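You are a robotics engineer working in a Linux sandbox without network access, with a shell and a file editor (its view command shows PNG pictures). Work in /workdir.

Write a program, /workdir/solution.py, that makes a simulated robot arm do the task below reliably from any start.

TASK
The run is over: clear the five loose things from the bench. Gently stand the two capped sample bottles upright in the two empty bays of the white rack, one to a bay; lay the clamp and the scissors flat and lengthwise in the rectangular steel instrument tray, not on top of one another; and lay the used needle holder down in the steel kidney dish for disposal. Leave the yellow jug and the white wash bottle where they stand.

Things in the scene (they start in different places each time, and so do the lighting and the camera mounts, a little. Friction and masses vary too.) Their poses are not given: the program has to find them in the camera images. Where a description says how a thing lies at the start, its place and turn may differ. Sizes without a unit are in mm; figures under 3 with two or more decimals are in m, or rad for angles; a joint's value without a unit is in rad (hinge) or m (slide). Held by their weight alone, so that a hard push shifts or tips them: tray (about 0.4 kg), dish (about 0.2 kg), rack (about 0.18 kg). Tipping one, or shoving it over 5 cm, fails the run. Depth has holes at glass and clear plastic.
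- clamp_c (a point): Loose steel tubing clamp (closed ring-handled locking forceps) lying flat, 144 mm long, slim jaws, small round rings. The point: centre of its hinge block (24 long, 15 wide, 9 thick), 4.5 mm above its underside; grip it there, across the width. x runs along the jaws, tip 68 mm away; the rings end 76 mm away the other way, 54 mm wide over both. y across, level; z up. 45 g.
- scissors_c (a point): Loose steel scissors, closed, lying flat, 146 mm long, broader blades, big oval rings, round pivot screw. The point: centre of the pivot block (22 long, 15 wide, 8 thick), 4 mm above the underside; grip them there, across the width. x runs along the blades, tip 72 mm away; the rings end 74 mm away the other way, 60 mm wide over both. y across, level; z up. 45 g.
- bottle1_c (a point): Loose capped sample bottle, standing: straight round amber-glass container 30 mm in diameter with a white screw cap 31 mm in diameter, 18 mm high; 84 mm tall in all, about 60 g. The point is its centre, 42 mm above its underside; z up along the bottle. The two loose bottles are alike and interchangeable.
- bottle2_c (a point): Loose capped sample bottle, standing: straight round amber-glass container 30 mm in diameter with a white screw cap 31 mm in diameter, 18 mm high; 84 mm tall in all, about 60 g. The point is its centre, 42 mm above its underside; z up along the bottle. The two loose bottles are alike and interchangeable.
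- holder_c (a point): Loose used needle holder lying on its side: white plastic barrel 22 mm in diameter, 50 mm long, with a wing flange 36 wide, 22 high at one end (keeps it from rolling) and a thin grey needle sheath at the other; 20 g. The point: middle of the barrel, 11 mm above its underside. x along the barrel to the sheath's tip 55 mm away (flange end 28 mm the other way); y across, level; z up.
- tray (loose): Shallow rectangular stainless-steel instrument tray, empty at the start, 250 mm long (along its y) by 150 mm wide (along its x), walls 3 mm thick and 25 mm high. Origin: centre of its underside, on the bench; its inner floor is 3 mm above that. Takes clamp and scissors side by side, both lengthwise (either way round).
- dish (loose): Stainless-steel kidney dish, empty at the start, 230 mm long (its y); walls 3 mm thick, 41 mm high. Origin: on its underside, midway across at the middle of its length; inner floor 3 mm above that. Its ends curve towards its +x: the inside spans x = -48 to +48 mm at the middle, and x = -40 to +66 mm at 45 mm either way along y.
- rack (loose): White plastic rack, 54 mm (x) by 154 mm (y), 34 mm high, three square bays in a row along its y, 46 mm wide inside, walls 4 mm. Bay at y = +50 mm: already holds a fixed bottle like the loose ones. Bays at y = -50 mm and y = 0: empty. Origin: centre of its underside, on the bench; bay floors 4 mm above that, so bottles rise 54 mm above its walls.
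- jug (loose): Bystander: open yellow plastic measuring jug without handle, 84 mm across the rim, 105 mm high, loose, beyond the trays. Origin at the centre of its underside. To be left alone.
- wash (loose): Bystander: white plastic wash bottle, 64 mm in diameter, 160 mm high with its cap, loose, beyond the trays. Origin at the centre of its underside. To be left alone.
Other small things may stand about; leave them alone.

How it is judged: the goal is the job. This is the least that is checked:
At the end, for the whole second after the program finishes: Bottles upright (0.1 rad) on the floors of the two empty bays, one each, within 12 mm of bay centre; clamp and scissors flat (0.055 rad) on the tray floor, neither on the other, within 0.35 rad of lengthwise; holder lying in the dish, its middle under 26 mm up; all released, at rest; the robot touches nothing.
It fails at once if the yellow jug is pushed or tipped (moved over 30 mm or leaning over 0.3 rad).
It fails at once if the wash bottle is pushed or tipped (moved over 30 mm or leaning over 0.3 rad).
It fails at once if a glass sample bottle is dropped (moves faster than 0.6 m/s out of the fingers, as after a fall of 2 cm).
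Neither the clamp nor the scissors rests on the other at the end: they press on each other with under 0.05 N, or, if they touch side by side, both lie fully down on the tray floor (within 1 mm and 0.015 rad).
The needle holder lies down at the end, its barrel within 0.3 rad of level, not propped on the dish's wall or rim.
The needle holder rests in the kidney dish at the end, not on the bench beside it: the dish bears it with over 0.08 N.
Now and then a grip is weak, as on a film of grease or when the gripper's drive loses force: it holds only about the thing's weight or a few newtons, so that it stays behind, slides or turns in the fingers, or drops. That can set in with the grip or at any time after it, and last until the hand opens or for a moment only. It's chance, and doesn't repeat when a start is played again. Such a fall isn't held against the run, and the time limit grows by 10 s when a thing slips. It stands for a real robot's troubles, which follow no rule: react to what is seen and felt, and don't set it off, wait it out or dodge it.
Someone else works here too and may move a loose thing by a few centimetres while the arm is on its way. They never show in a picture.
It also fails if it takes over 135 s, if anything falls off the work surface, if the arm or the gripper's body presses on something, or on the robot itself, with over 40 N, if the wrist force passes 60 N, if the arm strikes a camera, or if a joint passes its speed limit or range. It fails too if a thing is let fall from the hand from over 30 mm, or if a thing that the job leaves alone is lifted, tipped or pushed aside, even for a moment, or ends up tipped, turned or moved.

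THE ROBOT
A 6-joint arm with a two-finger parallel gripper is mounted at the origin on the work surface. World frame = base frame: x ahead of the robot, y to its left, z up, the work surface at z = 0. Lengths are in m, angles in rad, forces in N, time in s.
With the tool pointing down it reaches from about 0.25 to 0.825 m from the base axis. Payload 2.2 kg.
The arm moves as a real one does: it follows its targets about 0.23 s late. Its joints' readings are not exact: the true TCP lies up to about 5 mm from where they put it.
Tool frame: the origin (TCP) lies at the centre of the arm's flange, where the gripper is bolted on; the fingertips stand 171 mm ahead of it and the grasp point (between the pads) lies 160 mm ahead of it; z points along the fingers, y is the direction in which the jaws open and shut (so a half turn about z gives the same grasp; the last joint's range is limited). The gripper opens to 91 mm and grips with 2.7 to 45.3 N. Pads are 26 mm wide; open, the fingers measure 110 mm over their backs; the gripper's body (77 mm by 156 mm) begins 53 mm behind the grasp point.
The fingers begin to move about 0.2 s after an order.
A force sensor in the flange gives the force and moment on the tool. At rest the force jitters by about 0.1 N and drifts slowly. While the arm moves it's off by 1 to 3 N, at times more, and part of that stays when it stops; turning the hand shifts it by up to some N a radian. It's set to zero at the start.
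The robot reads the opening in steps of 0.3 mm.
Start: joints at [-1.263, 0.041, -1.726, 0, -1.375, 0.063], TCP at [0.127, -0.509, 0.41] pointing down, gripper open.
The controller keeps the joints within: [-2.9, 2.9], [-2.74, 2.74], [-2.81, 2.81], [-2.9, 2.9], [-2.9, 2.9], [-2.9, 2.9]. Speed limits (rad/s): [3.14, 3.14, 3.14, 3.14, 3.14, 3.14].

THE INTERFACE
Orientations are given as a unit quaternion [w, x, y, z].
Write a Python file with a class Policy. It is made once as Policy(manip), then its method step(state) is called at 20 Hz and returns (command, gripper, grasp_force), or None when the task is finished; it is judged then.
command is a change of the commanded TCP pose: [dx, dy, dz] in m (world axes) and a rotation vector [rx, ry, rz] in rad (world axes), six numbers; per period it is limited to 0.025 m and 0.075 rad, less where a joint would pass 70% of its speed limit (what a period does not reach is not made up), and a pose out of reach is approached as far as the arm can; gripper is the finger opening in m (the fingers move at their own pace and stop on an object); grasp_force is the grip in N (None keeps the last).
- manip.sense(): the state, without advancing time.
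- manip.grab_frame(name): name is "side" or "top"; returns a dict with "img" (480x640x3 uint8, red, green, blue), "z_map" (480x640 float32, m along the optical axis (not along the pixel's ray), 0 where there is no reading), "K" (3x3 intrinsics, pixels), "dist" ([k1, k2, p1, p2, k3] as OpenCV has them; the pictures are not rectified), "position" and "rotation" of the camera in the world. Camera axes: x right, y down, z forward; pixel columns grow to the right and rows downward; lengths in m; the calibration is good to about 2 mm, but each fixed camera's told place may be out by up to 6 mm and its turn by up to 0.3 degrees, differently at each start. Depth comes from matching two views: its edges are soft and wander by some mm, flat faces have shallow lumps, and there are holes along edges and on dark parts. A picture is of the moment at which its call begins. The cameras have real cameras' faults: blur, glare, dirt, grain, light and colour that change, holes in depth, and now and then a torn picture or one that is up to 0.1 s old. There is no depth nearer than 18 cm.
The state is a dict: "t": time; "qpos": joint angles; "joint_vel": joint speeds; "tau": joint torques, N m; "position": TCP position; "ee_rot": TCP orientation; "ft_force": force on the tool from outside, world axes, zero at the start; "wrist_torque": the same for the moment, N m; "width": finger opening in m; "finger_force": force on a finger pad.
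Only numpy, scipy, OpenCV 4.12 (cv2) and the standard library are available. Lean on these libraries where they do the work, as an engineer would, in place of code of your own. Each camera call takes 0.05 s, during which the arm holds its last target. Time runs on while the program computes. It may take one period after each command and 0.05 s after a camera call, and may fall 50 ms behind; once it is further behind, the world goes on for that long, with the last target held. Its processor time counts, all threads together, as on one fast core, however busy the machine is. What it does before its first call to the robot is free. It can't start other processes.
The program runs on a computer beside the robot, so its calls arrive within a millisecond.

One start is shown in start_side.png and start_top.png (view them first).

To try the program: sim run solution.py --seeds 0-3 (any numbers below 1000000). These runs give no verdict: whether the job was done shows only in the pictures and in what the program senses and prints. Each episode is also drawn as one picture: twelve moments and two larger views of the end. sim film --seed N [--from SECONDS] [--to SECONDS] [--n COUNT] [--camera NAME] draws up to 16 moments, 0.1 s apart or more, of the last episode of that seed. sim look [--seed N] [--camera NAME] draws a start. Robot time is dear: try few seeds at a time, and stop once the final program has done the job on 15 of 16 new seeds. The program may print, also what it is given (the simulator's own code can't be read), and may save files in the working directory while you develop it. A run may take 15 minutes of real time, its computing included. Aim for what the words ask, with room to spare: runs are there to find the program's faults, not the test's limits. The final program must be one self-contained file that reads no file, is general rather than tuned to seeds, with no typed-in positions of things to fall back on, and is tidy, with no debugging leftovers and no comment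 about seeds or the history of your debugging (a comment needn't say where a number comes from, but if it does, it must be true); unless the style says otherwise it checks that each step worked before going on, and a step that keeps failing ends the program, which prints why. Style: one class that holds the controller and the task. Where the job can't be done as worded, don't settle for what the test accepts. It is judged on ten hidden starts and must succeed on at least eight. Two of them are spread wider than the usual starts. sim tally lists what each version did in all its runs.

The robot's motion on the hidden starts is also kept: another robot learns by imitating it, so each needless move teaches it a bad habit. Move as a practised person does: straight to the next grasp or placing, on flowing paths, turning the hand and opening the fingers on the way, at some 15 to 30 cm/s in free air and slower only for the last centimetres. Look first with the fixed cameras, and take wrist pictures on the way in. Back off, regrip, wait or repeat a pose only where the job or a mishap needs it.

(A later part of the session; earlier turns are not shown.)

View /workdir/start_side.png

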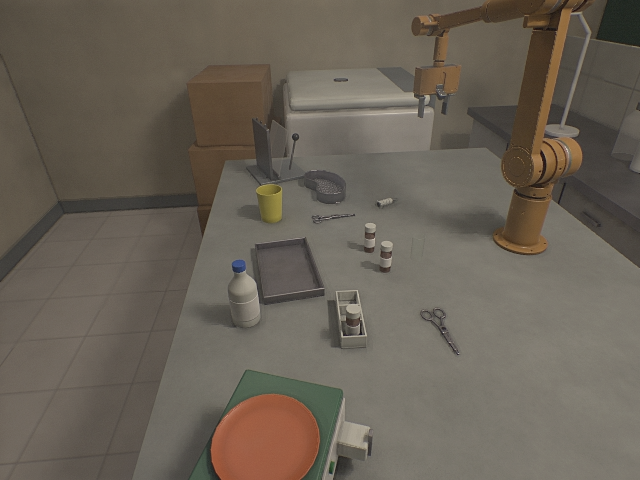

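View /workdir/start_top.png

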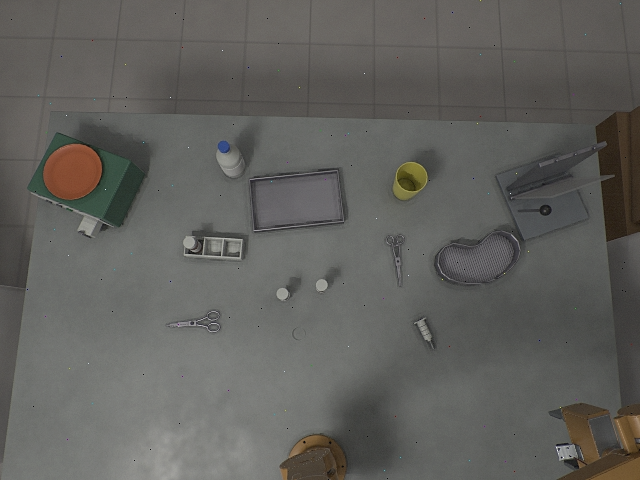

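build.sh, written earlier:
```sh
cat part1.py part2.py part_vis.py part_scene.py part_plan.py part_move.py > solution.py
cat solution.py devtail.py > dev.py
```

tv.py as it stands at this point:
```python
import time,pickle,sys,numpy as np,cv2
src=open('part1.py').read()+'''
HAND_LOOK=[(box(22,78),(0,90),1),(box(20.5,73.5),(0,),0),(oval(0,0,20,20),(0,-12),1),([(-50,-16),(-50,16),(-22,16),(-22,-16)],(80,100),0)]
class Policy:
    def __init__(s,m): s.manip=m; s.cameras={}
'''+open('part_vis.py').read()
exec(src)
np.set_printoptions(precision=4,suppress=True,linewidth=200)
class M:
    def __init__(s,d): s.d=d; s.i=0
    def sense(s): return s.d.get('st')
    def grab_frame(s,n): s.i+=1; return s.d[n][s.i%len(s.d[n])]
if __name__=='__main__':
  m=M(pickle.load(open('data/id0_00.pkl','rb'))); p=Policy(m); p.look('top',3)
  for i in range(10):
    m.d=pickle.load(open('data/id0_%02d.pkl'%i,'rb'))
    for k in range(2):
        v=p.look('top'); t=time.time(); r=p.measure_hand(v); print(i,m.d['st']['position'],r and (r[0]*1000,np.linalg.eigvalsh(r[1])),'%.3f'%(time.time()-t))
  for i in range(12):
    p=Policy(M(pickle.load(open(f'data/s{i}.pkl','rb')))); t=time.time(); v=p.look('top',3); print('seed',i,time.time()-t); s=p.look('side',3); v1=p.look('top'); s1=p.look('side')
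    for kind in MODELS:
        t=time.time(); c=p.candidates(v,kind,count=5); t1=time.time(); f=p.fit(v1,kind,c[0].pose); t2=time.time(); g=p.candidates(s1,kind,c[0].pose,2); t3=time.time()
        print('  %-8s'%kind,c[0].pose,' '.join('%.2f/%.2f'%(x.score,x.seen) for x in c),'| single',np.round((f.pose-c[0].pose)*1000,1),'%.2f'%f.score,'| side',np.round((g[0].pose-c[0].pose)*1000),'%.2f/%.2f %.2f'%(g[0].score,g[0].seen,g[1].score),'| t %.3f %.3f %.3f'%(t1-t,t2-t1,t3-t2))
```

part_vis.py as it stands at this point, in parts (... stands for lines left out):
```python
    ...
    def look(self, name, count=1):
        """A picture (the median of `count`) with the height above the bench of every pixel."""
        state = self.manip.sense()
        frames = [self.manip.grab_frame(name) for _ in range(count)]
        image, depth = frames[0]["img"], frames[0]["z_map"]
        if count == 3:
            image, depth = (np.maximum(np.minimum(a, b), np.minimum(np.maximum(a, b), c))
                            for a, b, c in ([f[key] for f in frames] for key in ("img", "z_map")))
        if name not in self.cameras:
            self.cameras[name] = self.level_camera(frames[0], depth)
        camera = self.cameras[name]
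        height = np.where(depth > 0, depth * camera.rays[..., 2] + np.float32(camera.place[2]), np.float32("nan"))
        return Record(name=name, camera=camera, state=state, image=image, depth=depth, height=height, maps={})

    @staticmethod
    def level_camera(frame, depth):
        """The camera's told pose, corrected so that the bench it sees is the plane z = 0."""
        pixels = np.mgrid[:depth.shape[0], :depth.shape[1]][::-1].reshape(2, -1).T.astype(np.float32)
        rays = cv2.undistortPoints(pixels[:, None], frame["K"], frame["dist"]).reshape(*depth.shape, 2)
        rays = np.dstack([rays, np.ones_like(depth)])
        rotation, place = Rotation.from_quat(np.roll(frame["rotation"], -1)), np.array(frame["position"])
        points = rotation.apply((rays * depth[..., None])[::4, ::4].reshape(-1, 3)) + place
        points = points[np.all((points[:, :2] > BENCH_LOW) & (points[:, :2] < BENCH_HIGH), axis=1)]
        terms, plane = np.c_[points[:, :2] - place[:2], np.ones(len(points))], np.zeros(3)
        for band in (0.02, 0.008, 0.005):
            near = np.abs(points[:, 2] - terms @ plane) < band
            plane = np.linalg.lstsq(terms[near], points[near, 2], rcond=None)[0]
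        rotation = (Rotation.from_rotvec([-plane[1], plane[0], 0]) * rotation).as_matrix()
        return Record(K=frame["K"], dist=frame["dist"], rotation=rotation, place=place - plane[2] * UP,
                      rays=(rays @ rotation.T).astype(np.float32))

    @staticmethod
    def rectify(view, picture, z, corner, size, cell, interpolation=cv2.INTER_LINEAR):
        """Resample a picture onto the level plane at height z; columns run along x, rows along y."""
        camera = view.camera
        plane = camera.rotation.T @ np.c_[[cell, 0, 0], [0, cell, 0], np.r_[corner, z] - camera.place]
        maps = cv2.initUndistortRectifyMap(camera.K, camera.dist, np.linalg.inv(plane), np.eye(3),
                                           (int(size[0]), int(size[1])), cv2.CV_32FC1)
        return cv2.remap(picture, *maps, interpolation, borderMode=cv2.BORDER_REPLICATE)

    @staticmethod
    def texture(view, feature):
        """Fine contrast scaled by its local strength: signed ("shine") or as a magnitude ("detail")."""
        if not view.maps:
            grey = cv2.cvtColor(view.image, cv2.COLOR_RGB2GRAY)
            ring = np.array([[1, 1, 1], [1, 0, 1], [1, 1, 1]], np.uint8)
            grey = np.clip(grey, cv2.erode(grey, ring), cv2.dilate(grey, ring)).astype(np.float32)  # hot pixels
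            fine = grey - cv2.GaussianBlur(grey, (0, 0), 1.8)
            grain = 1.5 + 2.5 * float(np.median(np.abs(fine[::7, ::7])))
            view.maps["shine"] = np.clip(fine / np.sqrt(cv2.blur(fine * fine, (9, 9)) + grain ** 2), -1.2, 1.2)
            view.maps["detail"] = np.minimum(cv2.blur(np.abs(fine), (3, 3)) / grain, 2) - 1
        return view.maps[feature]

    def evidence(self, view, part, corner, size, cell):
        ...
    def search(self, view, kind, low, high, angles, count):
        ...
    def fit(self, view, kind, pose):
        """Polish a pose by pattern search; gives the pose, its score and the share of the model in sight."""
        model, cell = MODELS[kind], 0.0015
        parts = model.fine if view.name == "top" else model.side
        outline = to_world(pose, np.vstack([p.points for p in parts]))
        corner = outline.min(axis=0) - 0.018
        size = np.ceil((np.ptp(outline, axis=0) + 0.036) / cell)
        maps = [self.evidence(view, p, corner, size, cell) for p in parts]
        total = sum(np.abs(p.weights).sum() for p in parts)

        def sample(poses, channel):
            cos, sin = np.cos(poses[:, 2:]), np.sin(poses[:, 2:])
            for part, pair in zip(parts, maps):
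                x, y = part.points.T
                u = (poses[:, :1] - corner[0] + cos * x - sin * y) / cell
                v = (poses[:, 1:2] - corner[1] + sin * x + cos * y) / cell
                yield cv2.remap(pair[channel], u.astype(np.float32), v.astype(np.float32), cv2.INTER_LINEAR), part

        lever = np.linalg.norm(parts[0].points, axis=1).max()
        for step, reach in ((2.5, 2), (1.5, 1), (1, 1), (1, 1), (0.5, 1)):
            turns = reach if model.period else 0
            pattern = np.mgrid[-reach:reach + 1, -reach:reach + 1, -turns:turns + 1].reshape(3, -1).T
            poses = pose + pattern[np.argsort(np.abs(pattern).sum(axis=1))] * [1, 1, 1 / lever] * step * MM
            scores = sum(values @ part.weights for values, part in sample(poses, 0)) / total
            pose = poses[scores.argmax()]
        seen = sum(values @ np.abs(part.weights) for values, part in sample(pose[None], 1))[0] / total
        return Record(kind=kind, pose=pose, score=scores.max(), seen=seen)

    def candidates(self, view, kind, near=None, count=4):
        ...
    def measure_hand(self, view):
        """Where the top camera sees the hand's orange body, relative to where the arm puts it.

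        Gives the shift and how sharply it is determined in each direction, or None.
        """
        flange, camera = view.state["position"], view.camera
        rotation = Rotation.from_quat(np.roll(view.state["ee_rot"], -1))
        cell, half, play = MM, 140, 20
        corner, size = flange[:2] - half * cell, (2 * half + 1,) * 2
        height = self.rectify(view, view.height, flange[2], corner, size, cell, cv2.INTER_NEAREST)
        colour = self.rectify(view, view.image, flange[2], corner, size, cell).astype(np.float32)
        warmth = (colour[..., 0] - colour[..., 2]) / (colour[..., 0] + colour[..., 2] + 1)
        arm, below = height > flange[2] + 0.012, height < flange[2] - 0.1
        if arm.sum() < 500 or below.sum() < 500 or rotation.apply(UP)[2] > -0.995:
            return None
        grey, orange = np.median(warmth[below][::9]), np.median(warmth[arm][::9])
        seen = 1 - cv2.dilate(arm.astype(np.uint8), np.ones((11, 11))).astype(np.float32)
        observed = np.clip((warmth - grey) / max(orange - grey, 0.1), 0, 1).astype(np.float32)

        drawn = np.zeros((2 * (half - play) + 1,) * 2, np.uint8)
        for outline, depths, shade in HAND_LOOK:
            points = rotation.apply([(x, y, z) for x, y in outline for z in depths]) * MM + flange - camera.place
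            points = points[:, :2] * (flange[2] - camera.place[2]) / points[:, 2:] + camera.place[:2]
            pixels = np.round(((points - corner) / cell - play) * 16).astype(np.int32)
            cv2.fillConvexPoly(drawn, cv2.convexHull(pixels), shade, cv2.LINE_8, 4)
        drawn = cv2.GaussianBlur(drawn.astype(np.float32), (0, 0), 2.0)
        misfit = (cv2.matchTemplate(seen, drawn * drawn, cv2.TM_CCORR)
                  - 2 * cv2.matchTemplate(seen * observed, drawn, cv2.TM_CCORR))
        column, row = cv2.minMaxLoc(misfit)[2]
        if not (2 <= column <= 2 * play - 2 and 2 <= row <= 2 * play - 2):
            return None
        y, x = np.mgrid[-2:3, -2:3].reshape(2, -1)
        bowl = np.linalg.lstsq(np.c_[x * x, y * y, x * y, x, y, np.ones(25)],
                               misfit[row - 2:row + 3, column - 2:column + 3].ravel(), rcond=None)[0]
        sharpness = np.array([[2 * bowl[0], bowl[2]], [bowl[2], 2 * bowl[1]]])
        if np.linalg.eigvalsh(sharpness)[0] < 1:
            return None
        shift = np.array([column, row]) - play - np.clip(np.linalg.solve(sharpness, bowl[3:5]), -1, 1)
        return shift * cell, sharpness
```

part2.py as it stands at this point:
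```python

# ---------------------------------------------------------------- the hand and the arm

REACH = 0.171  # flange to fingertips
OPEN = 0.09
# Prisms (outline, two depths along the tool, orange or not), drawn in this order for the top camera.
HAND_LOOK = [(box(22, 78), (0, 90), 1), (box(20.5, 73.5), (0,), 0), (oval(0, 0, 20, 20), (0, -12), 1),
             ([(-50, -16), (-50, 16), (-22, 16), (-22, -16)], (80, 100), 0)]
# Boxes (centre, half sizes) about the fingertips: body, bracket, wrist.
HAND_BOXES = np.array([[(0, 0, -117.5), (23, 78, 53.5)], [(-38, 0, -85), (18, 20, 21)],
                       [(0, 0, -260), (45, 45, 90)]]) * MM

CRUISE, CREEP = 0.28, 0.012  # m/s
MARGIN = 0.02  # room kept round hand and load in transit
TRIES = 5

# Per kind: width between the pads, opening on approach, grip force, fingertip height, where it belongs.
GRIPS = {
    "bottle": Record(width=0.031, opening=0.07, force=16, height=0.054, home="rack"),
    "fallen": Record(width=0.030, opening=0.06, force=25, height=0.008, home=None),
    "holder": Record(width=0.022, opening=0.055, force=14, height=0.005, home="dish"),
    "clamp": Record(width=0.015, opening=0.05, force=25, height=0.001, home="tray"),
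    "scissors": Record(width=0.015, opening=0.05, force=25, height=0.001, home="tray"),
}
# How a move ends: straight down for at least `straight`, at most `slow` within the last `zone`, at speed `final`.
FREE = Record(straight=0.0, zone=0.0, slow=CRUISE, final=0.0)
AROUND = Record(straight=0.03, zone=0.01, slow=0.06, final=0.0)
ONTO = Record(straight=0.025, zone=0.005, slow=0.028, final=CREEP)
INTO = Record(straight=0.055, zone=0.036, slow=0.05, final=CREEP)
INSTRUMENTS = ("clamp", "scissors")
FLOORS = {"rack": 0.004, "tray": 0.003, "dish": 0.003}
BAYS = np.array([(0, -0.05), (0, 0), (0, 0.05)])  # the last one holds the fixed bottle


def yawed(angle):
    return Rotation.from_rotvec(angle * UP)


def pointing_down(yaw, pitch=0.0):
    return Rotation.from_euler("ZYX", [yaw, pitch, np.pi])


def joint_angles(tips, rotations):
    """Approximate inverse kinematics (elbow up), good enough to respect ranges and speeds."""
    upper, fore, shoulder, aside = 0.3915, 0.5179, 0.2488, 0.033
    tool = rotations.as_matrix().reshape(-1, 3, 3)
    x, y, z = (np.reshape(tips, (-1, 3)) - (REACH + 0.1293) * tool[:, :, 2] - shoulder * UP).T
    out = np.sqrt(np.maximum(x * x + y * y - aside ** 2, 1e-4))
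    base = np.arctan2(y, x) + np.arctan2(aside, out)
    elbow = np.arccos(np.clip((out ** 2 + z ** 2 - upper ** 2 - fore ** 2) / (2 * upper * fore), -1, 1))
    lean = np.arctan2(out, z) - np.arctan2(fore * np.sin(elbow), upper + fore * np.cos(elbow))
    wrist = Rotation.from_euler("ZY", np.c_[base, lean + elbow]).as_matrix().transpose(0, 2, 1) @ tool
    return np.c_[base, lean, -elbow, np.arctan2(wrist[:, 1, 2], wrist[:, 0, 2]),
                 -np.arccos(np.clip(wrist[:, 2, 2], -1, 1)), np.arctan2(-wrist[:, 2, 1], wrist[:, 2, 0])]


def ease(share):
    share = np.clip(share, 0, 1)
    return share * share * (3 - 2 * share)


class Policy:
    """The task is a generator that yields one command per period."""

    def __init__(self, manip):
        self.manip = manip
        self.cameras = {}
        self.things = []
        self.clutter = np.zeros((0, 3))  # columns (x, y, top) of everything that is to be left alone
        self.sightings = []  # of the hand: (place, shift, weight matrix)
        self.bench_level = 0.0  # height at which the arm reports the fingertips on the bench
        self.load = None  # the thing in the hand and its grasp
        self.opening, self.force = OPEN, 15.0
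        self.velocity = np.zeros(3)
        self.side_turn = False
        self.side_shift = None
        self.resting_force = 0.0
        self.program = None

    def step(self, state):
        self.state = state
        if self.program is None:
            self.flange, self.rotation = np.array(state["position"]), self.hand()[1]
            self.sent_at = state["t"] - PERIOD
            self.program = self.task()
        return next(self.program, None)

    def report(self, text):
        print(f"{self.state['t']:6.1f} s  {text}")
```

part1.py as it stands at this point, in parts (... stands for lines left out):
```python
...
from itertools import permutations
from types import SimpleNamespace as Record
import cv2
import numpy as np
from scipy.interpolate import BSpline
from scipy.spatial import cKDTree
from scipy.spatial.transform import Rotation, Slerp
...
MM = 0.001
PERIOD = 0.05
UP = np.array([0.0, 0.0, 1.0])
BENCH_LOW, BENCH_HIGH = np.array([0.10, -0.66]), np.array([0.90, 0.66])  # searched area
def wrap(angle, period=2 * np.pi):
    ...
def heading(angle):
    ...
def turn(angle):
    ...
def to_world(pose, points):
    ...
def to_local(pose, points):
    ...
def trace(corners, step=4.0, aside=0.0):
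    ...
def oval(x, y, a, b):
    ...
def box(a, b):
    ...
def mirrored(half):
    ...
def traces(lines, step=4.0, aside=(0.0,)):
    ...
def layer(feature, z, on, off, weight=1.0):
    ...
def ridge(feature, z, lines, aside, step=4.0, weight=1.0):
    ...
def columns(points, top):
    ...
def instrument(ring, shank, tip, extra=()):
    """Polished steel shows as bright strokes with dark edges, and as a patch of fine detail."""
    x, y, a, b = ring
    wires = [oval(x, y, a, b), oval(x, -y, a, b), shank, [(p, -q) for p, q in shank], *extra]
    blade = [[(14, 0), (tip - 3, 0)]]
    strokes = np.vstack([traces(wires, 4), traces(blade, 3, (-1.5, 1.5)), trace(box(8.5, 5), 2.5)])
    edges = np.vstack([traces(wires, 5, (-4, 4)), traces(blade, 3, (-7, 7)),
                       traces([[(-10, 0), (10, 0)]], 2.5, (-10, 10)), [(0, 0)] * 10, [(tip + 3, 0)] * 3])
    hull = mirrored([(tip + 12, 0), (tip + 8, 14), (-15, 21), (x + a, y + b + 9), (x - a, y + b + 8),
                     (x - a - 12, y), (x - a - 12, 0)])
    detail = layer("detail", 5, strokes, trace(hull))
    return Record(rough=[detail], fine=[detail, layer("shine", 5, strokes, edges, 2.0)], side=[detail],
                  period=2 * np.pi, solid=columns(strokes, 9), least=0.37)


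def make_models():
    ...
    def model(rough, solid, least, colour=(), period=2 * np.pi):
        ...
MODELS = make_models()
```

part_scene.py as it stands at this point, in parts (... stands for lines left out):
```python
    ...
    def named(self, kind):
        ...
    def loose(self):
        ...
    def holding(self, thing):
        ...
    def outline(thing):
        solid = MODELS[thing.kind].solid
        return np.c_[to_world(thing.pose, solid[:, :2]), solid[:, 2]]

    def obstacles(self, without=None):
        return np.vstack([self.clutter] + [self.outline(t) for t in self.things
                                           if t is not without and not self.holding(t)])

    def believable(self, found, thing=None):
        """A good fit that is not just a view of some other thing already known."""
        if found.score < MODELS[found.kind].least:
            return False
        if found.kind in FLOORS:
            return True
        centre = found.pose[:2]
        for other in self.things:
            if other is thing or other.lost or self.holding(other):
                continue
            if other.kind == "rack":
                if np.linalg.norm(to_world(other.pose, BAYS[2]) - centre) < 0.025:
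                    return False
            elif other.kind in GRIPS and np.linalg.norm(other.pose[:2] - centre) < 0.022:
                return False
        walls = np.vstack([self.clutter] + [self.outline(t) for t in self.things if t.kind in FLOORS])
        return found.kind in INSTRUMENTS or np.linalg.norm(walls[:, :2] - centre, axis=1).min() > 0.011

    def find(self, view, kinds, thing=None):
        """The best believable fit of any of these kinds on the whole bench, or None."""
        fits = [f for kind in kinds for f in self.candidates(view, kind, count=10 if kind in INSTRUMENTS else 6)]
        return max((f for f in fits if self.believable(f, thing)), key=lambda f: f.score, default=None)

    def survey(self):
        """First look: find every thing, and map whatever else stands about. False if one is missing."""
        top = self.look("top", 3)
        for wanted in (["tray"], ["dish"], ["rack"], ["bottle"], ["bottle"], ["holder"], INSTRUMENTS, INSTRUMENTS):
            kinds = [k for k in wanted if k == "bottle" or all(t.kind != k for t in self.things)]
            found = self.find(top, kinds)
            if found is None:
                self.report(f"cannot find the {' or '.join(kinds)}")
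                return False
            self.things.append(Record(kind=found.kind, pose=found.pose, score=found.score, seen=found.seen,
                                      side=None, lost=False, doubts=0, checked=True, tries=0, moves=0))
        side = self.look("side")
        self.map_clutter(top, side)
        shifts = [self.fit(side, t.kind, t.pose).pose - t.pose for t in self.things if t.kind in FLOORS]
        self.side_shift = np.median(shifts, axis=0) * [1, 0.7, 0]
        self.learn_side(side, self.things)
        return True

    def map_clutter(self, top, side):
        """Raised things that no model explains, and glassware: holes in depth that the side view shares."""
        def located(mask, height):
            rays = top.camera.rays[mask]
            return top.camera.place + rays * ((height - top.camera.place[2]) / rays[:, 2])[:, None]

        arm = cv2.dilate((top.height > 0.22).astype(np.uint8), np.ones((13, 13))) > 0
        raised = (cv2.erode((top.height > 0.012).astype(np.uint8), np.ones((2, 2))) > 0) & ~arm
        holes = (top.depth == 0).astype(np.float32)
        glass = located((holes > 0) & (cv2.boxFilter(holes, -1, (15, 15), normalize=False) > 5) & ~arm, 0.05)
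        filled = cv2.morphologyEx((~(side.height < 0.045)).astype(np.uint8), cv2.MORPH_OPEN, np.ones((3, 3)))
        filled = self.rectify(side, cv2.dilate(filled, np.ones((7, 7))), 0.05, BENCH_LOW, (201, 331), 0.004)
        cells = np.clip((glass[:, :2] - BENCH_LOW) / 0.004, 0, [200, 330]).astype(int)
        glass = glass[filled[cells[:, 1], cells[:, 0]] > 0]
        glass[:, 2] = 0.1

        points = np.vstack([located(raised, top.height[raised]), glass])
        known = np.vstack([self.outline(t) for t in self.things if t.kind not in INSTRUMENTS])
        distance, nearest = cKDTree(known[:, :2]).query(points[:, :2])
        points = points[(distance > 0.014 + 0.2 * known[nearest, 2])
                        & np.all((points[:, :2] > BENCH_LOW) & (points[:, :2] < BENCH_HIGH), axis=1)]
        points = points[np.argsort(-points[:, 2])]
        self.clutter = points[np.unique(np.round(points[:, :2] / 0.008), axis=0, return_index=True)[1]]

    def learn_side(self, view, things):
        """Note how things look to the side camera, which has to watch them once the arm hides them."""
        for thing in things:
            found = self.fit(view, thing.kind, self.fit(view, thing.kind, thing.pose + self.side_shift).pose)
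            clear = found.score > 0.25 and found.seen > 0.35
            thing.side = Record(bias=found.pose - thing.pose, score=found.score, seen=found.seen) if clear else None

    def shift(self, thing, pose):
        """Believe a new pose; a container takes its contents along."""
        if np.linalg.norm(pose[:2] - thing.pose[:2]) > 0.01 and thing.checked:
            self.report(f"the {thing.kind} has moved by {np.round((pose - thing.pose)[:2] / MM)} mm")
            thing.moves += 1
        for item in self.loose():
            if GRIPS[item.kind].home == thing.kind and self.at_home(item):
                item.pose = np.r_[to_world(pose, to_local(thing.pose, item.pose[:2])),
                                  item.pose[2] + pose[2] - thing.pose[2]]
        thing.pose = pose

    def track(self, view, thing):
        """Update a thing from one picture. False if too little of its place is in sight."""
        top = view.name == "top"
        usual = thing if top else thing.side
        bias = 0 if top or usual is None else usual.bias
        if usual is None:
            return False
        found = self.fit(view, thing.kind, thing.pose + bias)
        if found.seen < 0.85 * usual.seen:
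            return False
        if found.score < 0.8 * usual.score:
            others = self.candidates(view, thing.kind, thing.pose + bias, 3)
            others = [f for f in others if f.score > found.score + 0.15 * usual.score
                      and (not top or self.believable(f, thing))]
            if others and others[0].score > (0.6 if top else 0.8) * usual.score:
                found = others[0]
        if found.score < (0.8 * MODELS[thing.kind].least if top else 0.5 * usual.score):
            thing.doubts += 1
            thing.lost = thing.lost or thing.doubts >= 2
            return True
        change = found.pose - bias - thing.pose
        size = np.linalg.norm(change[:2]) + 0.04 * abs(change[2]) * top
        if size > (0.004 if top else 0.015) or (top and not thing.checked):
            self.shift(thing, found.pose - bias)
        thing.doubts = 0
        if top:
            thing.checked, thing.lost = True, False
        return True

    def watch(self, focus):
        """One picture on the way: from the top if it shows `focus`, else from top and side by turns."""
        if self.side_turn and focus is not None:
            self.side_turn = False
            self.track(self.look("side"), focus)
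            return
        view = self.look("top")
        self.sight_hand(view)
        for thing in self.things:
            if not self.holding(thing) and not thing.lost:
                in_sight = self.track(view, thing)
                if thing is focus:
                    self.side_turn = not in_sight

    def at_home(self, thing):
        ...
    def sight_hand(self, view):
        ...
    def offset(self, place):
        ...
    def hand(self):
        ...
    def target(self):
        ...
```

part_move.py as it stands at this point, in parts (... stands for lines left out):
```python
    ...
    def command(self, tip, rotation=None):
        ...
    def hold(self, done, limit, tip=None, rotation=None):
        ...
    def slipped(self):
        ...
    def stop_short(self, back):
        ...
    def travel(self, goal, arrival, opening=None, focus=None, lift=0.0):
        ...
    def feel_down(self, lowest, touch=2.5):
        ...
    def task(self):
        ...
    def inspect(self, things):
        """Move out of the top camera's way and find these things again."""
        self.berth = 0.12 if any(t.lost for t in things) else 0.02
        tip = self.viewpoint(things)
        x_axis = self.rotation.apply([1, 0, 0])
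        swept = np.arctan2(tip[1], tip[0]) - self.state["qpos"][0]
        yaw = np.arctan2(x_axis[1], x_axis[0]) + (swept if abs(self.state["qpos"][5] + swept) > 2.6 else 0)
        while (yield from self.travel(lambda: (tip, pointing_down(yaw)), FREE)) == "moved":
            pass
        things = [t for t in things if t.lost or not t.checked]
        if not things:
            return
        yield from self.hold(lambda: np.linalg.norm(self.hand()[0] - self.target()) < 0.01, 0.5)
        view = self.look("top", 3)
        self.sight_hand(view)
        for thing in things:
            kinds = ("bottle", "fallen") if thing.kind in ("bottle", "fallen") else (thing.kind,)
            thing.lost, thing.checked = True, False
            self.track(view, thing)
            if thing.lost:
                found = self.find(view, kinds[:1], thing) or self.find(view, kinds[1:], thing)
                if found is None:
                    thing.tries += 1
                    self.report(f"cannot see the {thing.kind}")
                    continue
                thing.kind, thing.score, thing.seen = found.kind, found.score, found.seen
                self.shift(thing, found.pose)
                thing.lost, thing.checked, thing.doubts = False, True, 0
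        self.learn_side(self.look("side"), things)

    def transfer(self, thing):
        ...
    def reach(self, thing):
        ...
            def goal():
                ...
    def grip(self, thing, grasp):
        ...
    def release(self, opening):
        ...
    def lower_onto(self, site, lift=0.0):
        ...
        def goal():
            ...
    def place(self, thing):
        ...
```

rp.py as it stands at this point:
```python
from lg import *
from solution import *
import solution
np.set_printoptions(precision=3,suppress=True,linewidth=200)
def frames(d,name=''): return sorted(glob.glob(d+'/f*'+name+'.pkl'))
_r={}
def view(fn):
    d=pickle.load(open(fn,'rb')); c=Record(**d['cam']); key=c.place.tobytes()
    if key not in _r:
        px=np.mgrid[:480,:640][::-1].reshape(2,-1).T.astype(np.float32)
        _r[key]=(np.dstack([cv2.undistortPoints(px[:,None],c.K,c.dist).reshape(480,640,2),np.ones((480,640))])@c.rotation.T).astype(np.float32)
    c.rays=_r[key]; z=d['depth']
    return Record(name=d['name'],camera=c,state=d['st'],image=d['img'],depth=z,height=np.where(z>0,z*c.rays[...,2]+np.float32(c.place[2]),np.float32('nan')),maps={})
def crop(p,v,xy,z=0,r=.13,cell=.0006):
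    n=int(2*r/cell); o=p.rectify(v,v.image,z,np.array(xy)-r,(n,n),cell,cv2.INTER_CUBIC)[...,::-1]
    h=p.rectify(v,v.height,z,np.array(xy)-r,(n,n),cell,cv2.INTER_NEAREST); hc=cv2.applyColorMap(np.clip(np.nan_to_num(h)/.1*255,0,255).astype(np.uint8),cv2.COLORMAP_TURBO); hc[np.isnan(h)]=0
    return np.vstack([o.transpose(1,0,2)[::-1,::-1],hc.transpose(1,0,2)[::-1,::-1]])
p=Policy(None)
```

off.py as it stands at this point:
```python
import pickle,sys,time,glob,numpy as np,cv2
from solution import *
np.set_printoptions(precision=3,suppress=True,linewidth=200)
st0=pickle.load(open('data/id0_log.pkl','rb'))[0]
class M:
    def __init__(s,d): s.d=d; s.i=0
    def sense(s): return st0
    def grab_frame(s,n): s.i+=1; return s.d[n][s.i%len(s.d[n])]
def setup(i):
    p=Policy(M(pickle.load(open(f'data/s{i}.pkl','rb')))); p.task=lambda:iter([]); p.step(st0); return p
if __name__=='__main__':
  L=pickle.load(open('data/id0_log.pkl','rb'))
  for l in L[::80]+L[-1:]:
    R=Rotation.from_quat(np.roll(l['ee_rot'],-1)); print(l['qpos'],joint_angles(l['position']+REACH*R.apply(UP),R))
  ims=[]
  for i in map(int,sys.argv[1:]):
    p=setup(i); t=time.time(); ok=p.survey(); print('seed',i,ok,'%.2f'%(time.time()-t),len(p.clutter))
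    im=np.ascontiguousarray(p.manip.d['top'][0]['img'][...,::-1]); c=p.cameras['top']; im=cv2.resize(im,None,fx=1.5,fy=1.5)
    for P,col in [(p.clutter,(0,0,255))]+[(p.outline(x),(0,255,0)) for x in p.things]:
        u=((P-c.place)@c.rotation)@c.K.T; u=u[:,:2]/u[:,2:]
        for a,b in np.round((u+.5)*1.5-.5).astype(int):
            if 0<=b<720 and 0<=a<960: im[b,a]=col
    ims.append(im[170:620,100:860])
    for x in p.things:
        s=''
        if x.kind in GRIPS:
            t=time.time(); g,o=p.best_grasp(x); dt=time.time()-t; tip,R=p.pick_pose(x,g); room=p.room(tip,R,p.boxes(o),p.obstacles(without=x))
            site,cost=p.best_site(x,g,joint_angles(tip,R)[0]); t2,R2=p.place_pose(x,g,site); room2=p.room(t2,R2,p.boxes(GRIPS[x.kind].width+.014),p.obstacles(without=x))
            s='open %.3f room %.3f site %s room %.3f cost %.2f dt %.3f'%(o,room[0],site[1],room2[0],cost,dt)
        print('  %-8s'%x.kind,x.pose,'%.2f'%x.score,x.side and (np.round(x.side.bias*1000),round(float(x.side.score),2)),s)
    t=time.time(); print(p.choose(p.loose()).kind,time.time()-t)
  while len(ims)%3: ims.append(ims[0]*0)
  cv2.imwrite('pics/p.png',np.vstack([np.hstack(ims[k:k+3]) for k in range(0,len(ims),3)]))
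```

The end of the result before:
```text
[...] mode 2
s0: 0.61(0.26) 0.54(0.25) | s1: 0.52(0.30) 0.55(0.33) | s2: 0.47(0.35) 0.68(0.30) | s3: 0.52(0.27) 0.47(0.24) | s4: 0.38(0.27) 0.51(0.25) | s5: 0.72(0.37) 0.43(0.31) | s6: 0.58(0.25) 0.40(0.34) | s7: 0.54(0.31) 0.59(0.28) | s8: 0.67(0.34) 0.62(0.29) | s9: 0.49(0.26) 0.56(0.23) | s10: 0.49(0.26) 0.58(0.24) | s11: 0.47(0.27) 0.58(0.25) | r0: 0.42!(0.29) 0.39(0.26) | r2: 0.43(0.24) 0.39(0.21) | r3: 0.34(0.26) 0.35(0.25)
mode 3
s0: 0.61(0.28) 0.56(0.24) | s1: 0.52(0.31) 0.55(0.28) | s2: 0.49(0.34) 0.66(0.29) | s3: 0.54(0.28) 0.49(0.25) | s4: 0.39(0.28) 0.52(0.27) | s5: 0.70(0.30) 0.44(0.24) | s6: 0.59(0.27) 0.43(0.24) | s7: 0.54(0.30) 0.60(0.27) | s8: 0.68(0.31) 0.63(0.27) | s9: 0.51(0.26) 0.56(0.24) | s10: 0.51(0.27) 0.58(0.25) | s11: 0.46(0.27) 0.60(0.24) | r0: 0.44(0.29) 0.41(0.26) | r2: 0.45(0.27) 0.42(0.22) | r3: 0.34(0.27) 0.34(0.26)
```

```bash
cd /workdir; cat > ed.py <<'E'
def sub(f,a,b):
    s=open(f).read(); assert a in s,(f,a); open(f,'w').write(s.replace(a,b))
def between(f,a,b,new):
    s=open(f).read(); i=s.index(a); j=s.index(b,i) if b else len(s); open(f,'w').write(s[:i]+new+s[j:])
E
python3 - <<'E'
from ed import *
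f='part_vis.py'
between(f,'        height = np.where(depth > 0','    @staticmethod\n    def level_camera','''        return Record(name=name, camera=camera, state=state, image=image, depth=depth,
                      height=self.heights(camera, depth), maps={})

    @staticmethod
    def heights(camera, depth):
        """Height of each pixel; small holes (edges, glare) get the mean of what is round them."""
        known = (depth > 0).astype(np.float32)
        height = known * (depth * camera.rays[..., 2] + np.float32(camera.place[2]))
        filled = np.where(depth > 0, height, np.float32("nan"))
        for size in (3, 7, 13):
            share = cv2.blur(known, (size, size))
            np.divide(cv2.blur(height, (size, size)), share, out=filled, where=np.isnan(filled) & (share > 0.1))
        return filled

''')
sub(f,'''            view.maps["detail"] = np.minimum(cv2.blur(np.abs(fine), (3, 3)) / grain, 2) - 1
''','''            detail = cv2.blur(np.abs(fine), (3, 3))
            view.maps["detail"] = np.minimum(detail / np.maximum(0.8 * cv2.blur(detail, (15, 15)), grain), 2) - 1
''')
between(f,"        misfit = (cv2.match","        column, row = cv2.minMaxLoc(misfit)",'''        overlap = cv2.matchTemplate(seen * observed, drawn, cv2.TM_CCORR)
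        misfit = -overlap ** 2 / (cv2.matchTemplate(seen, drawn * drawn, cv2.TM_CCORR) + 1)
''')
sub(f,"[0] < 1:","[0] < 2:")
sub(f,'''        for step, reach in''','''        before = sum(values @ part.weights for values, part in sample(pose[None], 0))[0] / total
        for step, reach in''')
sub(f,"score=scores.max(), seen=seen)","score=scores.max(), seen=seen, before=before)")
sub(f,'''"""Polish a pose by pattern search; gives the pose, its score and the share of the model in sight."""''','''"""Polish a pose by pattern search; gives it with its score, the score before and the share in sight."""''')
between('part2.py',"HAND_LOOK =","# Boxes","HAND_LOOK = [(box(22.5, 78), (0, 90), 1), (box(20.5, 73.5), (0,), 0), (oval(0, 0, 20, 20), (0, -12), 1)]\n")
sub('part1.py','least=0.37','least=0.3')
f='part_scene.py'
sub(f,"(~(side.height < 0.045))","((side.depth == 0) | (side.height > 0.045))")
between(f,"    def believable(","    def map_clutter",'''    def believable(self, found, thing=None):
        """A good fit that is not just a view of some other thing already known."""
        if found.score < MODELS[found.kind].least:
            return False
        if found.kind in FLOORS:
            return True
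        others = [t for t in self.things if t is not thing and not t.lost and not self.holding(t)]
        if found.kind in INSTRUMENTS:
            known = np.vstack([self.clutter] + [self.outline(t) for t in others])
            return np.mean(cKDTree(known[:, :2]).query(self.outline(found)[:, :2])[0] < 0.007) < 0.35
        taken = [to_world(t.pose, BAYS[2]) if t.kind == "rack" else t.pose[:2]
                 for t in others if t.kind not in ("tray", "dish") + INSTRUMENTS]
        walls = np.vstack([self.clutter] + [self.outline(t) for t in others if t.kind in FLOORS])
        return (np.linalg.norm(np.reshape(taken, (-1, 2)) - found.pose[:2], axis=1).min(initial=1) > 0.022
                and np.linalg.norm(walls[:, :2] - found.pose[:2], axis=1).min(initial=1) > 0.009)

    def find(self, view, kinds, thing=None):
        """The best believable fit of any of these kinds on the whole bench, or None."""
        fits = [f for kind in kinds for f in self.candidates(view, kind, count=2 if kind in FLOORS else 10)]
        return max((f for f in fits if self.believable(f, thing)), key=lambda f: f.score, default=None)

    def survey(self):
        """First look: find every thing, and map whatever else stands about. False if one is missing."""
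        top = self.look("top", 3)
        for wanted in (["tray"], ["dish"], ["rack"], ["bottle"], ["bottle"], ["holder"], INSTRUMENTS, INSTRUMENTS):
            kinds = [k for k in wanted if k == "bottle" or all(t.kind != k for t in self.things)]
            for _ in range(TRIES):
                found = self.find(top, kinds)
                if found is not None:
                    break
                top = self.look("top", 3)
            else:
                self.report(f"giving up: cannot find the {' or '.join(kinds)}")
                return False
            self.things.append(Record(kind=found.kind, pose=found.pose, top=self.usual_look(found, found.pose),
                                      side=None, lost=False, checked=True, doubts=0, tries=0, moves=0))
        side = self.look("side")
        self.map_clutter(top, side)
        shifts = [self.fit(side, t.kind, t.pose).pose - t.pose for t in self.things if t.kind in FLOORS]
        self.side_shift = np.median(shifts, axis=0) * [1, 0.7, 0]
        self.learn_side(side, self.things)
        return True

''')
between(f,"    def learn_side(","    def shift(",'''    @staticmethod
    def usual_look(found, pose):
        """How a thing at `pose` shows in one camera, for later pictures to be compared with."""
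        return Record(bias=found.pose - pose, quality=found.score / found.seen, seen=found.seen)

    def learn_side(self, view, things):
        """Note how things look to the side camera, which has to watch them once the arm hides them."""
        for thing in things:
            found = self.fit(view, thing.kind, self.fit(view, thing.kind, thing.pose + self.side_shift).pose)
            thing.side = self.usual_look(found, thing.pose) if found.score > 0.22 and found.seen > 0.4 else None

''')
between(f,"    def track(","    def watch(",'''    def track(self, view, thing):
        """Update a thing from one picture. False if too little of its place is in sight."""
        top = view.name == "top"
        usual = thing.top if top else thing.side
        if usual is None:
            return False
        found = self.fit(view, thing.kind, thing.pose + usual.bias)
        if found.seen < (0.65 if thing.kind in FLOORS else 0.8) * usual.seen:
            return False
        before, expected = found.before, usual.quality * found.seen
        if found.score < 0.8 * expected:
            better = [f for f in self.candidates(view, thing.kind, thing.pose + usual.bias, 3)
                      if f.score > max(found.score + 0.15 * expected, (0.6 if top else 0.75) * expected)
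                      and (not top or self.believable(f, thing))]
            found = better[0] if better else found
        if found.score < (0.8 * MODELS[thing.kind].least * found.seen if top else 0.5 * expected):
            thing.doubts += 1
            thing.lost = thing.lost or thing.doubts >= 2
            return True
        change = found.pose - usual.bias - thing.pose
        size = np.linalg.norm(change[:2]) + 0.04 * abs(change[2]) * top
        if top and not thing.checked:
            self.settle(thing, found)
        elif size > (0.004 if top else 0.011) and found.score > before + 0.15 * expected:
            self.shift(thing, found.pose - usual.bias)
        thing.doubts = 0
        return True

    def settle(self, thing, found):
        """Take a fit in the top picture as the truth about a thing."""
        self.shift(thing, found.pose)
        thing.kind, thing.top = found.kind, self.usual_look(found, found.pose)
        thing.lost, thing.checked, thing.doubts = False, True, 0

''')
f='part_move.py'
between(f,"                thing.kind, thing.score","        self.learn_side","                self.settle(thing, found)\n")
sub('rp.py',"np.where(z>0,z*c.rays[...,2]+np.float32(c.place[2]),np.float32('nan'))","Policy.heights(c,z)")
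sub('off.py',"'%.2f'%x.score,x.side and (np.round(x.side.bias*1000),round(float(x.side.score),2))","'%.2f %.2f'%(x.top.quality,x.top.seen),x.side and (np.round(x.side.bias*1000),'%.2f %.2f'%(x.side.quality,x.side.seen))")
E
sh build.sh; cat > d5.py <<'E'
from rp import *
V=[]
for r in (0,2,3):
    last=-9
    for fn in frames(run(r),'top'):
        st=pickle.load(open(fn,'rb'))['st']
        if np.abs(st['joint_vel'][:3]).max()<.1 and st['t']>last+1.5: last=st['t']; V.append((r,view(fn)))
def res(x):
    solution.HAND_LOOK=[(box(x[0],x[1]),(0,x[2]),1),(box(x[3],x[4]),(0,),0),(oval(0,0,20,20),(0,-12),1)]
    M=[p.measure_hand(v) for r,v in V]; out=[]
    for r in (0,2,3):
        k=[i for i,(q,v) in enumerate(V) if q==r and M[i] and v.state['t']>1]; P=np.array([V[i][1].state['position'] for i in k]); S=np.array([M[i][0] for i in k])
        A=np.c_[P[:,:2],P[:,1:2]/np.linalg.norm(P[:,:2],axis=1)[:,None],np.ones(len(P))]; out.append(S-A@np.linalg.lstsq(A,S,rcond=None)[0])
    o=np.vstack(out); return len(o),o.std(0)*1000,abs(o).max(0)*1000
for x in ([22,78,90,20.5,73.5],[22.5,78,90,20.5,73.5],[23,78,90,20.5,73.5],[22,78,90,19.5,73],[23,78,90,19.5,73],[22,78,86,20.5,73],[21,77,88,19.5,73],[22,77,88,21,73],[22,78,94,20.5,73.5]): print(x,res(x))
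v=view(frames(run(1),'top')[0]); print([(f.pose,round(f.score,2),round(f.seen,2)) for f in p.candidates(v,'bottle',count=6)])
E
python3 d5.py; OMP_NUM_THREADS=1 python3 off.py $(seq 0 11) | grep -v '^\[' | cut -c1-110
```

```text
[22, 78, 90, 20.5, 73.5] (44, array([0.554, 0.937]), array([1.250, 2.536]))
[22.5, 78, 90, 20.5, 73.5] (45, array([0.556, 0.980]), array([1.264, 2.558]))
[23, 78, 90, 20.5, 73.5] (45, array([0.594, 1.054]), array([1.569, 2.703]))
[22, 78, 90, 19.5, 73] (45, array([0.499, 0.813]), array([1.323, 2.181]))
[23, 78, 90, 19.5, 73] (45, array([0.532, 0.906]), array([1.360, 2.357]))
[22, 78, 86, 20.5, 73] (44, array([0.536, 0.809]), array([1.191, 2.192]))
[21, 77, 88, 19.5, 73] (45, array([0.505, 0.700]), array([1.311, 1.891]))
[22, 77, 88, 21, 73] (41, array([0.657, 0.864]), array([1.395, 2.221]))
[22, 78, 94, 20.5, 73.5] (43, array([0.561, 1.065]), array([1.287, 2.817]))
[(array([ 0.401, -0.254,  0.000]), np.float64(0.95), np.float64(1.0)), (array([0.447, 0.364, 0.000]), np.float64(0.93), np.float64(1.0)), (array([ 0.710, -0.003,  0.000]), np.float64(0.88), np.float64(1.0)), (array([0.833, 0.239, 0.000]), np.float64(0.45), np.float64(0.99)), (array([0.582, 0.616, 0.000]), np.float64(0.39), np.float64(1.0)), (array([0.811, 0.254, 0.000]), np.float64(0.31), np.float64(1.0))]
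seed 0 True 1.63 1043
  tray     [ 0.664 -0.231  2.938] 0.71 1.00 (array([-1.,  7., 19.]), '0.63 1.00') 
  dish     [0.492 0.406 0.119] 0.84 1.00 (array([-1.,  8., 19.]), '0.90 1.00') 
  rack     [0.597 0.096 5.93 ] 0.71 0.94 (array([-2.,  6., 22.]), '0.53 0.86') 
  bottle   [ 0.366 -0.262  0.   ] 0.98 1.00 (array([0., 3., 0.]), '0.82 1.00') open 0.070 room 0.050 site [ 0.
  bottle   [0.342 0.342 0.   ] 0.90 1.00 (array([-0.,  3.,  0.]), '0.82 1.00') open 0.070 room 0.050 site [ 0.
  holder   [0.491 0.179 3.326] 0.94 1.00 (array([ -2.,  10., 205.]), '0.93 1.00') open 0.055 room 0.049 site [
  clamp    [ 0.49  -0.225  3.733] 0.62 1.00 (array([ -1.,  12., -98.]), '0.47 1.00') open 0.050 room 0.050 sit
  scissors [ 0.46  -0.034  0.541] 0.56 1.00 (array([-5.,  4., 88.]), '0.49 1.00') open 0.050 room 0.050 site [
bottle 0.04941415786743164
seed 1 True 1.58 1020
  tray     [0.615 0.269 0.182] 0.66 1.00 (array([  6.,   4., -10.]), '0.81 1.00') 
  dish     [ 0.611 -0.315  6.214] 0.77 1.00 (array([ 5.,  5., 65.]), '0.57 1.00') 
  rack     [ 0.711 -0.053  0.022] 0.67 0.94 (array([  5.,   1., -17.]), '0.38 0.91') 
  bottle   [0.447 0.364 0.   ] 0.95 1.00 (array([11.,  4.,  0.]), '0.84 1.00') open 0.070 room 0.041 site [ 0.
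  bottle   [ 0.401 -0.254  0.   ] 0.95 1.00 (array([5., 5., 0.]), '0.81 1.00') open 0.070 room 0.050 site [ 0.
  holder   [0.402 0.188 4.667] 0.95 1.00 (array([ 8.,  4., 15.]), '0.98 1.00') open 0.055 room 0.050 site [ 0.
  scissors [ 0.503 -0.036  6.123] 0.56 1.00 (array([ 7.,  6., 94.]), '0.52 1.00') open 0.050 room 0.050 site [
  clamp    [ 0.423 -0.327  3.301] 0.52 1.00 (array([  7.,   1., -40.]), '0.51 0.83') open 0.050 room -0.017 si
bottle 0.05609726905822754
seed 2 True 1.37 1010
  tray     [0.649 0.022 2.985] 0.69 1.00 (array([4., 8., 6.]), '0.68 0.99') 
  dish     [0.584 0.361 6.01 ] 0.78 1.00 (array([ 4.,  9., 15.]), '0.90 1.00') 
  rack     [ 0.47  -0.422  6.038] 0.70 0.92 (array([ 8., 19., 28.]), '0.45 0.84') 
  bottle   [0.544 0.109 0.   ] 0.96 1.00 (array([6., 6., 0.]), '0.83 1.00') open 0.070 room 0.029 site [ 0.   
  bottle   [ 0.382 -0.308  0.   ] 0.94 1.00 (array([ 4., 11.,  0.]), '0.80 1.00') open 0.070 room 0.050 site [
  holder   [0.481 0.048 4.967] 0.92 1.00 (array([  4.,  10., -38.]), '0.96 1.00') open 0.055 room 0.006 site [
  scissors [0.413 0.39  2.261] 0.68 1.00 (array([  3.,   3., -12.]), '0.71 1.00') open 0.050 room 0.050 site [
  clamp    [ 0.502 -0.178  3.403] 0.55 1.00 (array([   3.,    9., -173.]), '0.49 1.00') open 0.050 room 0.050 
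bottle 0.05680346488952637
seed 3 True 1.32 1038
  tray     [0.636 0.276 0.023] 0.68 1.00 (array([-2., 11., 13.]), '0.78 1.00') 
  dish     [ 0.555 -0.355  6.09 ] 0.83 1.00 (array([ 1., 13., 46.]), '0.50 1.00') 
  rack     [ 0.619 -0.126  0.011] 0.69 0.95 (array([-3.,  6., -6.]), '0.40 0.87') 
  bottle   [0.408 0.167 0.   ] 0.98 1.00 (array([-0., 11.,  0.]), '0.81 1.00') open 0.070 room 0.050 site [ 0.
  bottle   [ 0.488 -0.139  0.   ] 0.97 1.00 (array([ 4., 15.,  0.]), '0.82 1.00') open 0.070 room 0.050 site [
  holder   [0.501 0.061 0.931] 0.96 1.00 (array([ -9.,   5., -61.]), '0.87 1.00') open 0.055 room 0.050 site [
  clamp    [0.371 0.215 3.904] 0.53 1.00 (array([-2.,  7.,  0.]), '0.61 1.00') open 0.050 room -0.021 site [-0
  scissors [ 0.426 -0.387  4.927] 0.49 1.00 (array([-2.,  2.,  6.]), '0.44 1.00') open 0.050 room 0.024 site [
scissors 0.06390500068664551
seed 4 True 1.39 1012
  tray     [0.707 0.064 2.966] 0.71 1.00 (array([ 6.,  6., 16.]), '0.70 0.81') 
  dish     [0.45  0.444 6.087] 0.79 1.00 (array([  6.,   8., -11.]), '0.90 1.00') 
  rack     [ 0.543 -0.349 -0.022] 0.69 0.93 (array([  8.,   8., -11.]), '0.37 0.88') 
  bottle   [0.502 0.104 0.   ] 0.98 1.00 (array([9., 6., 0.]), '0.82 1.00') open 0.070 room 0.050 site [ 0.   
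  bottle   [ 0.451 -0.057  0.   ] 0.92 1.00 (array([9., 6., 0.]), '0.80 1.00') open 0.070 room 0.050 site [ 0.
  holder   [0.434 0.189 3.519] 0.96 1.00 (array([  5.,   6., 106.]), '0.95 1.00') open 0.055 room 0.013 site [
  scissors [ 0.549 -0.026  5.213] 0.53 1.00 (array([  5.,   3., -35.]), '0.40 0.88') open 0.050 room 0.008 sit
  clamp    [ 0.302 -0.33   3.278] 0.39 1.00 (array([ 11.,   4., -12.]), '0.56 1.00') open 0.050 room 0.050 sit
clamp 0.0401148796081543
seed 5 True 1.29 1058
  tray     [ 0.561 -0.359  3.049] 0.69 1.00 (array([ 5., 11., 32.]), '0.37 0.92') 
  dish     [0.608 0.069 5.991] 0.81 1.00 (array([ 2.,  8., 34.]), '0.73 1.00') 
  rack     [0.566 0.251 6.094] 0.69 0.96 (array([2., 6., 6.]), '0.47 0.91') 
  bottle   [ 0.511 -0.154  0.   ] 0.99 1.00 (array([ 3., 19.,  0.]), '0.84 1.00') open 0.070 room 0.050 site [
  bottle   [0.422 0.061 0.   ] 0.94 1.00 (array([ 5., 11.,  0.]), '0.86 1.00') open 0.070 room 0.018 site [ 0.
  holder   [ 0.406 -0.265  4.589] 0.98 1.00 (array([ 2., 13., 38.]), '0.91 1.00') open 0.055 room 0.050 site [
  clamp    [0.348 0.379 0.45 ] 0.70 1.00 (array([ 0.,  0., 12.]), '0.74 1.00') open 0.050 room 0.050 site [-0.
  scissors [0.506 0.063 1.172] 0.46 1.00 (array([-1.,  1., 65.]), '0.59 0.98') open 0.050 room -0.003 site [-0
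holder 0.042485952377319336
seed 6 True 1.16 1005
  tray     [ 0.663 -0.243 -0.045] 0.71 1.00 (array([0., 9., 3.]), '0.42 1.00') 
  dish     [0.645 0.114 6.183] 0.79 1.00 (array([  3.,  12., -15.]), '0.80 0.98') 
  rack     [0.513 0.404 0.245] 0.68 0.93 (array([  5.,   8., -11.]), '0.68 0.89') 
  bottle   [0.41  0.294 0.   ] 0.98 1.00 (array([ 5., 10.,  0.]), '0.85 1.00') open 0.070 room 0.050 site [ 0.
  bottle   [0.517 0.099 0.   ] 0.96 1.00 (array([ 5., 11.,  0.]), '0.83 1.00') open 0.070 room 0.033 site [ 0.
  holder   [ 0.493 -0.043  4.259] 0.96 1.00 (array([ 2.,  6., 98.]), '0.95 0.86') open 0.055 room 0.050 site [
  clamp    [ 0.378 -0.248  4.297] 0.61 1.00 (array([ -6., -12., -23.]), '0.50 1.00') open 0.050 room 0.050 sit
  scissors [0.417 0.161 3.802] 0.45 1.00 (array([  3.,   8., -29.]), '0.72 1.00') open 0.050 room 0.023 site [
clamp 0.04470109939575195
seed 7 True 1.33 1046
  tray     [ 0.488 -0.309  3.033] 0.73 1.00 (array([  8.,   6., -10.]), '0.40 0.95') 
  dish     [0.56  0.395 0.192] 0.85 1.00 (array([  9.,  13., -19.]), '0.92 0.95') 
  rack     [ 0.676 -0.069  6.136] 0.65 0.95 (array([  7.,   8., -11.]), '0.53 0.86') 
  bottle   [0.516 0.106 0.   ] 0.99 1.00 (array([ 9., 11.,  0.]), '0.84 1.00') open 0.070 room 0.050 site [ 0.
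  bottle   [ 0.511 -0.098  0.   ] 0.98 1.00 (array([10., 11.,  0.]), '0.82 1.00') open 0.070 room 0.050 site [
  holder   [ 0.326 -0.39   1.618] 0.97 1.00 (array([15., -3., 38.]), '0.77 1.00') open 0.055 room 0.040 site [
  scissors [0.535 0.179 0.19 ] 0.61 1.00 (array([ 6.,  7., 29.]), '0.66 1.00') open 0.050 room -0.004 site [-0
  clamp    [0.317 0.391 1.24 ] 0.55 1.00 (array([ 7.,  6., -6.]), '0.54 1.00') open 0.050 room 0.050 site [-0.
holder 0.04835772514343262
seed 8 True 1.27 1027
  tray     [0.69  0.023 0.112] 0.71 1.00 (array([-1.,  8.,  6.]), '0.63 0.89') 
  dish     [ 0.564 -0.365  6.206] 0.83 1.00 (array([  2.,  12., -11.]), '0.44 1.00') 
  rack     [0.467 0.368 6.113] 0.68 0.94 (array([  0.,   7., -17.]), '0.65 0.92') 
  bottle   [ 0.396 -0.169  0.   ] 0.98 1.00 (array([ 3., 13.,  0.]), '0.84 1.00') open 0.070 room 0.050 site [
  bottle   [0.338 0.362 0.   ] 0.94 1.00 (array([3., 8., 0.]), '0.85 1.00') open 0.070 room 0.050 site [ 0.   
  holder   [ 0.382  0.229 -0.038] 0.96 1.00 (array([1., 6., 0.]), '0.94 1.00') open 0.055 room 0.046 site [ 0.
  clamp    [ 0.415 -0.33   0.552] 0.68 1.00 (array([-3.,  4., 46.]), '0.59 0.96') open 0.050 room 0.045 site [
  scissors [ 0.499 -0.055  5.349] 0.63 1.00 (array([-1.,  6., 12.]), '0.65 1.00') open 0.050 room 0.050 site [
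bottle 0.04851412773132324
seed 9 True 1.47 1027
  tray     [ 0.59  -0.265  0.108] 0.67 1.00 (array([5., 3., 6.]), '0.50 0.96') 
  dish     [0.522 0.419 0.246] 0.81 1.00 (array([0., 8., 4.]), '0.90 1.00') 
  rack     [0.602 0.062 5.971] 0.69 0.95 (array([-1.,  2., 22.]), '0.54 0.85') 
  bottle   [ 0.548 -0.1    0.   ] 0.93 1.00 (array([ 2., -1.,  0.]), '0.80 1.00') open 0.070 room 0.042 site [
  bottle   [0.283 0.334 0.   ] 0.83 1.00 (array([1., 1., 0.]), '0.82 1.00') open 0.070 room 0.050 site [ 0.   
  holder   [ 0.394 -0.251  1.594] 0.95 1.00 (array([  6.,  -4., 167.]), '0.80 1.00') open 0.055 room 0.050 sit
  scissors [0.513 0.235 5.599] 0.62 1.00 (array([ 1., -1., 29.]), '0.72 1.00') open 0.050 room 0.025 site [-0.
  clamp    [0.504 0.063 4.861] 0.57 1.00 (array([ 1.,  0., 29.]), '0.63 1.00') open 0.050 room 0.012 site [-0.
holder 0.04436969757080078
seed 10 True 1.51 1016
  tray     [ 0.512 -0.393  3.007] 0.64 1.00 (array([ 3., 17., 10.]), '0.36 1.00') 
  dish     [0.45  0.405 0.201] 0.82 1.00 (array([ 1., 15.,  8.]), '0.89 1.00') 
  rack     [ 0.666 -0.071  6.163] 0.66 0.96 (array([ 1., 10., 22.]), '0.40 0.89') 
  bottle   [ 0.369 -0.274  0.   ] 0.99 1.00 (array([ 4., 11.,  0.]), '0.84 1.00') open 0.070 room 0.049 site [
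  bottle   [ 0.434 -0.091  0.   ] 0.92 1.00 (array([ 4., 12.,  0.]), '0.83 1.00') open 0.070 room 0.050 site [
  holder   [ 0.423  0.208 -0.   ] 0.93 1.00 (array([ -3.,  14., -53.]), '0.89 1.00') open 0.055 room 0.036 sit
  scissors [0.338 0.27  4.945] 0.59 1.00 (array([ 2.,  7., 18.]), '0.58 1.00') open 0.050 room 0.039 site [-0.
  clamp    [0.522 0.108 1.679] 0.52 1.00 (array([  3.,   7., -29.]), '0.61 1.00') open 0.050 room 0.050 site [
bottle 0.06102705001831055
seed 11 True 1.51 1028
  tray     [ 0.568 -0.096  2.962] 0.64 1.00 (array([11.,  5., -3.]), '0.54 1.00') 
  dish     [ 0.599 -0.38   6.06 ] 0.83 1.00 (array([10.,  4., 31.]), '0.53 1.00') 
  rack     [0.428 0.441 0.011] 0.67 0.93 (array([12.,  3., 11.]), '0.70 0.89') 
  bottle   [ 0.425 -0.239  0.   ] 0.95 1.00 (array([12., 11.,  0.]), '0.83 1.00') open 0.070 room 0.036 site [
  bottle   [0.453 0.156 0.   ] 0.90 1.00 (array([10.,  2.,  0.]), '0.80 1.00') open 0.070 room 0.050 site [ 0.
  holder   [0.536 0.238 0.4  ] 0.95 1.00 (array([  9.,   3., -61.]), '0.95 1.00') open 0.055 room 0.043 site [
  clamp    [ 0.411 -0.098  1.446] 0.67 1.00 (array([ 14.,   4., -12.]), '0.61 1.00') open 0.050 room 0.045 sit
  scissors [ 0.442 -0.354  5.562] 0.62 1.00 (array([12., 10., 76.]), '0.42 0.76') open 0.050 room 0.050 site [
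bottle 0.055104970932006836
```

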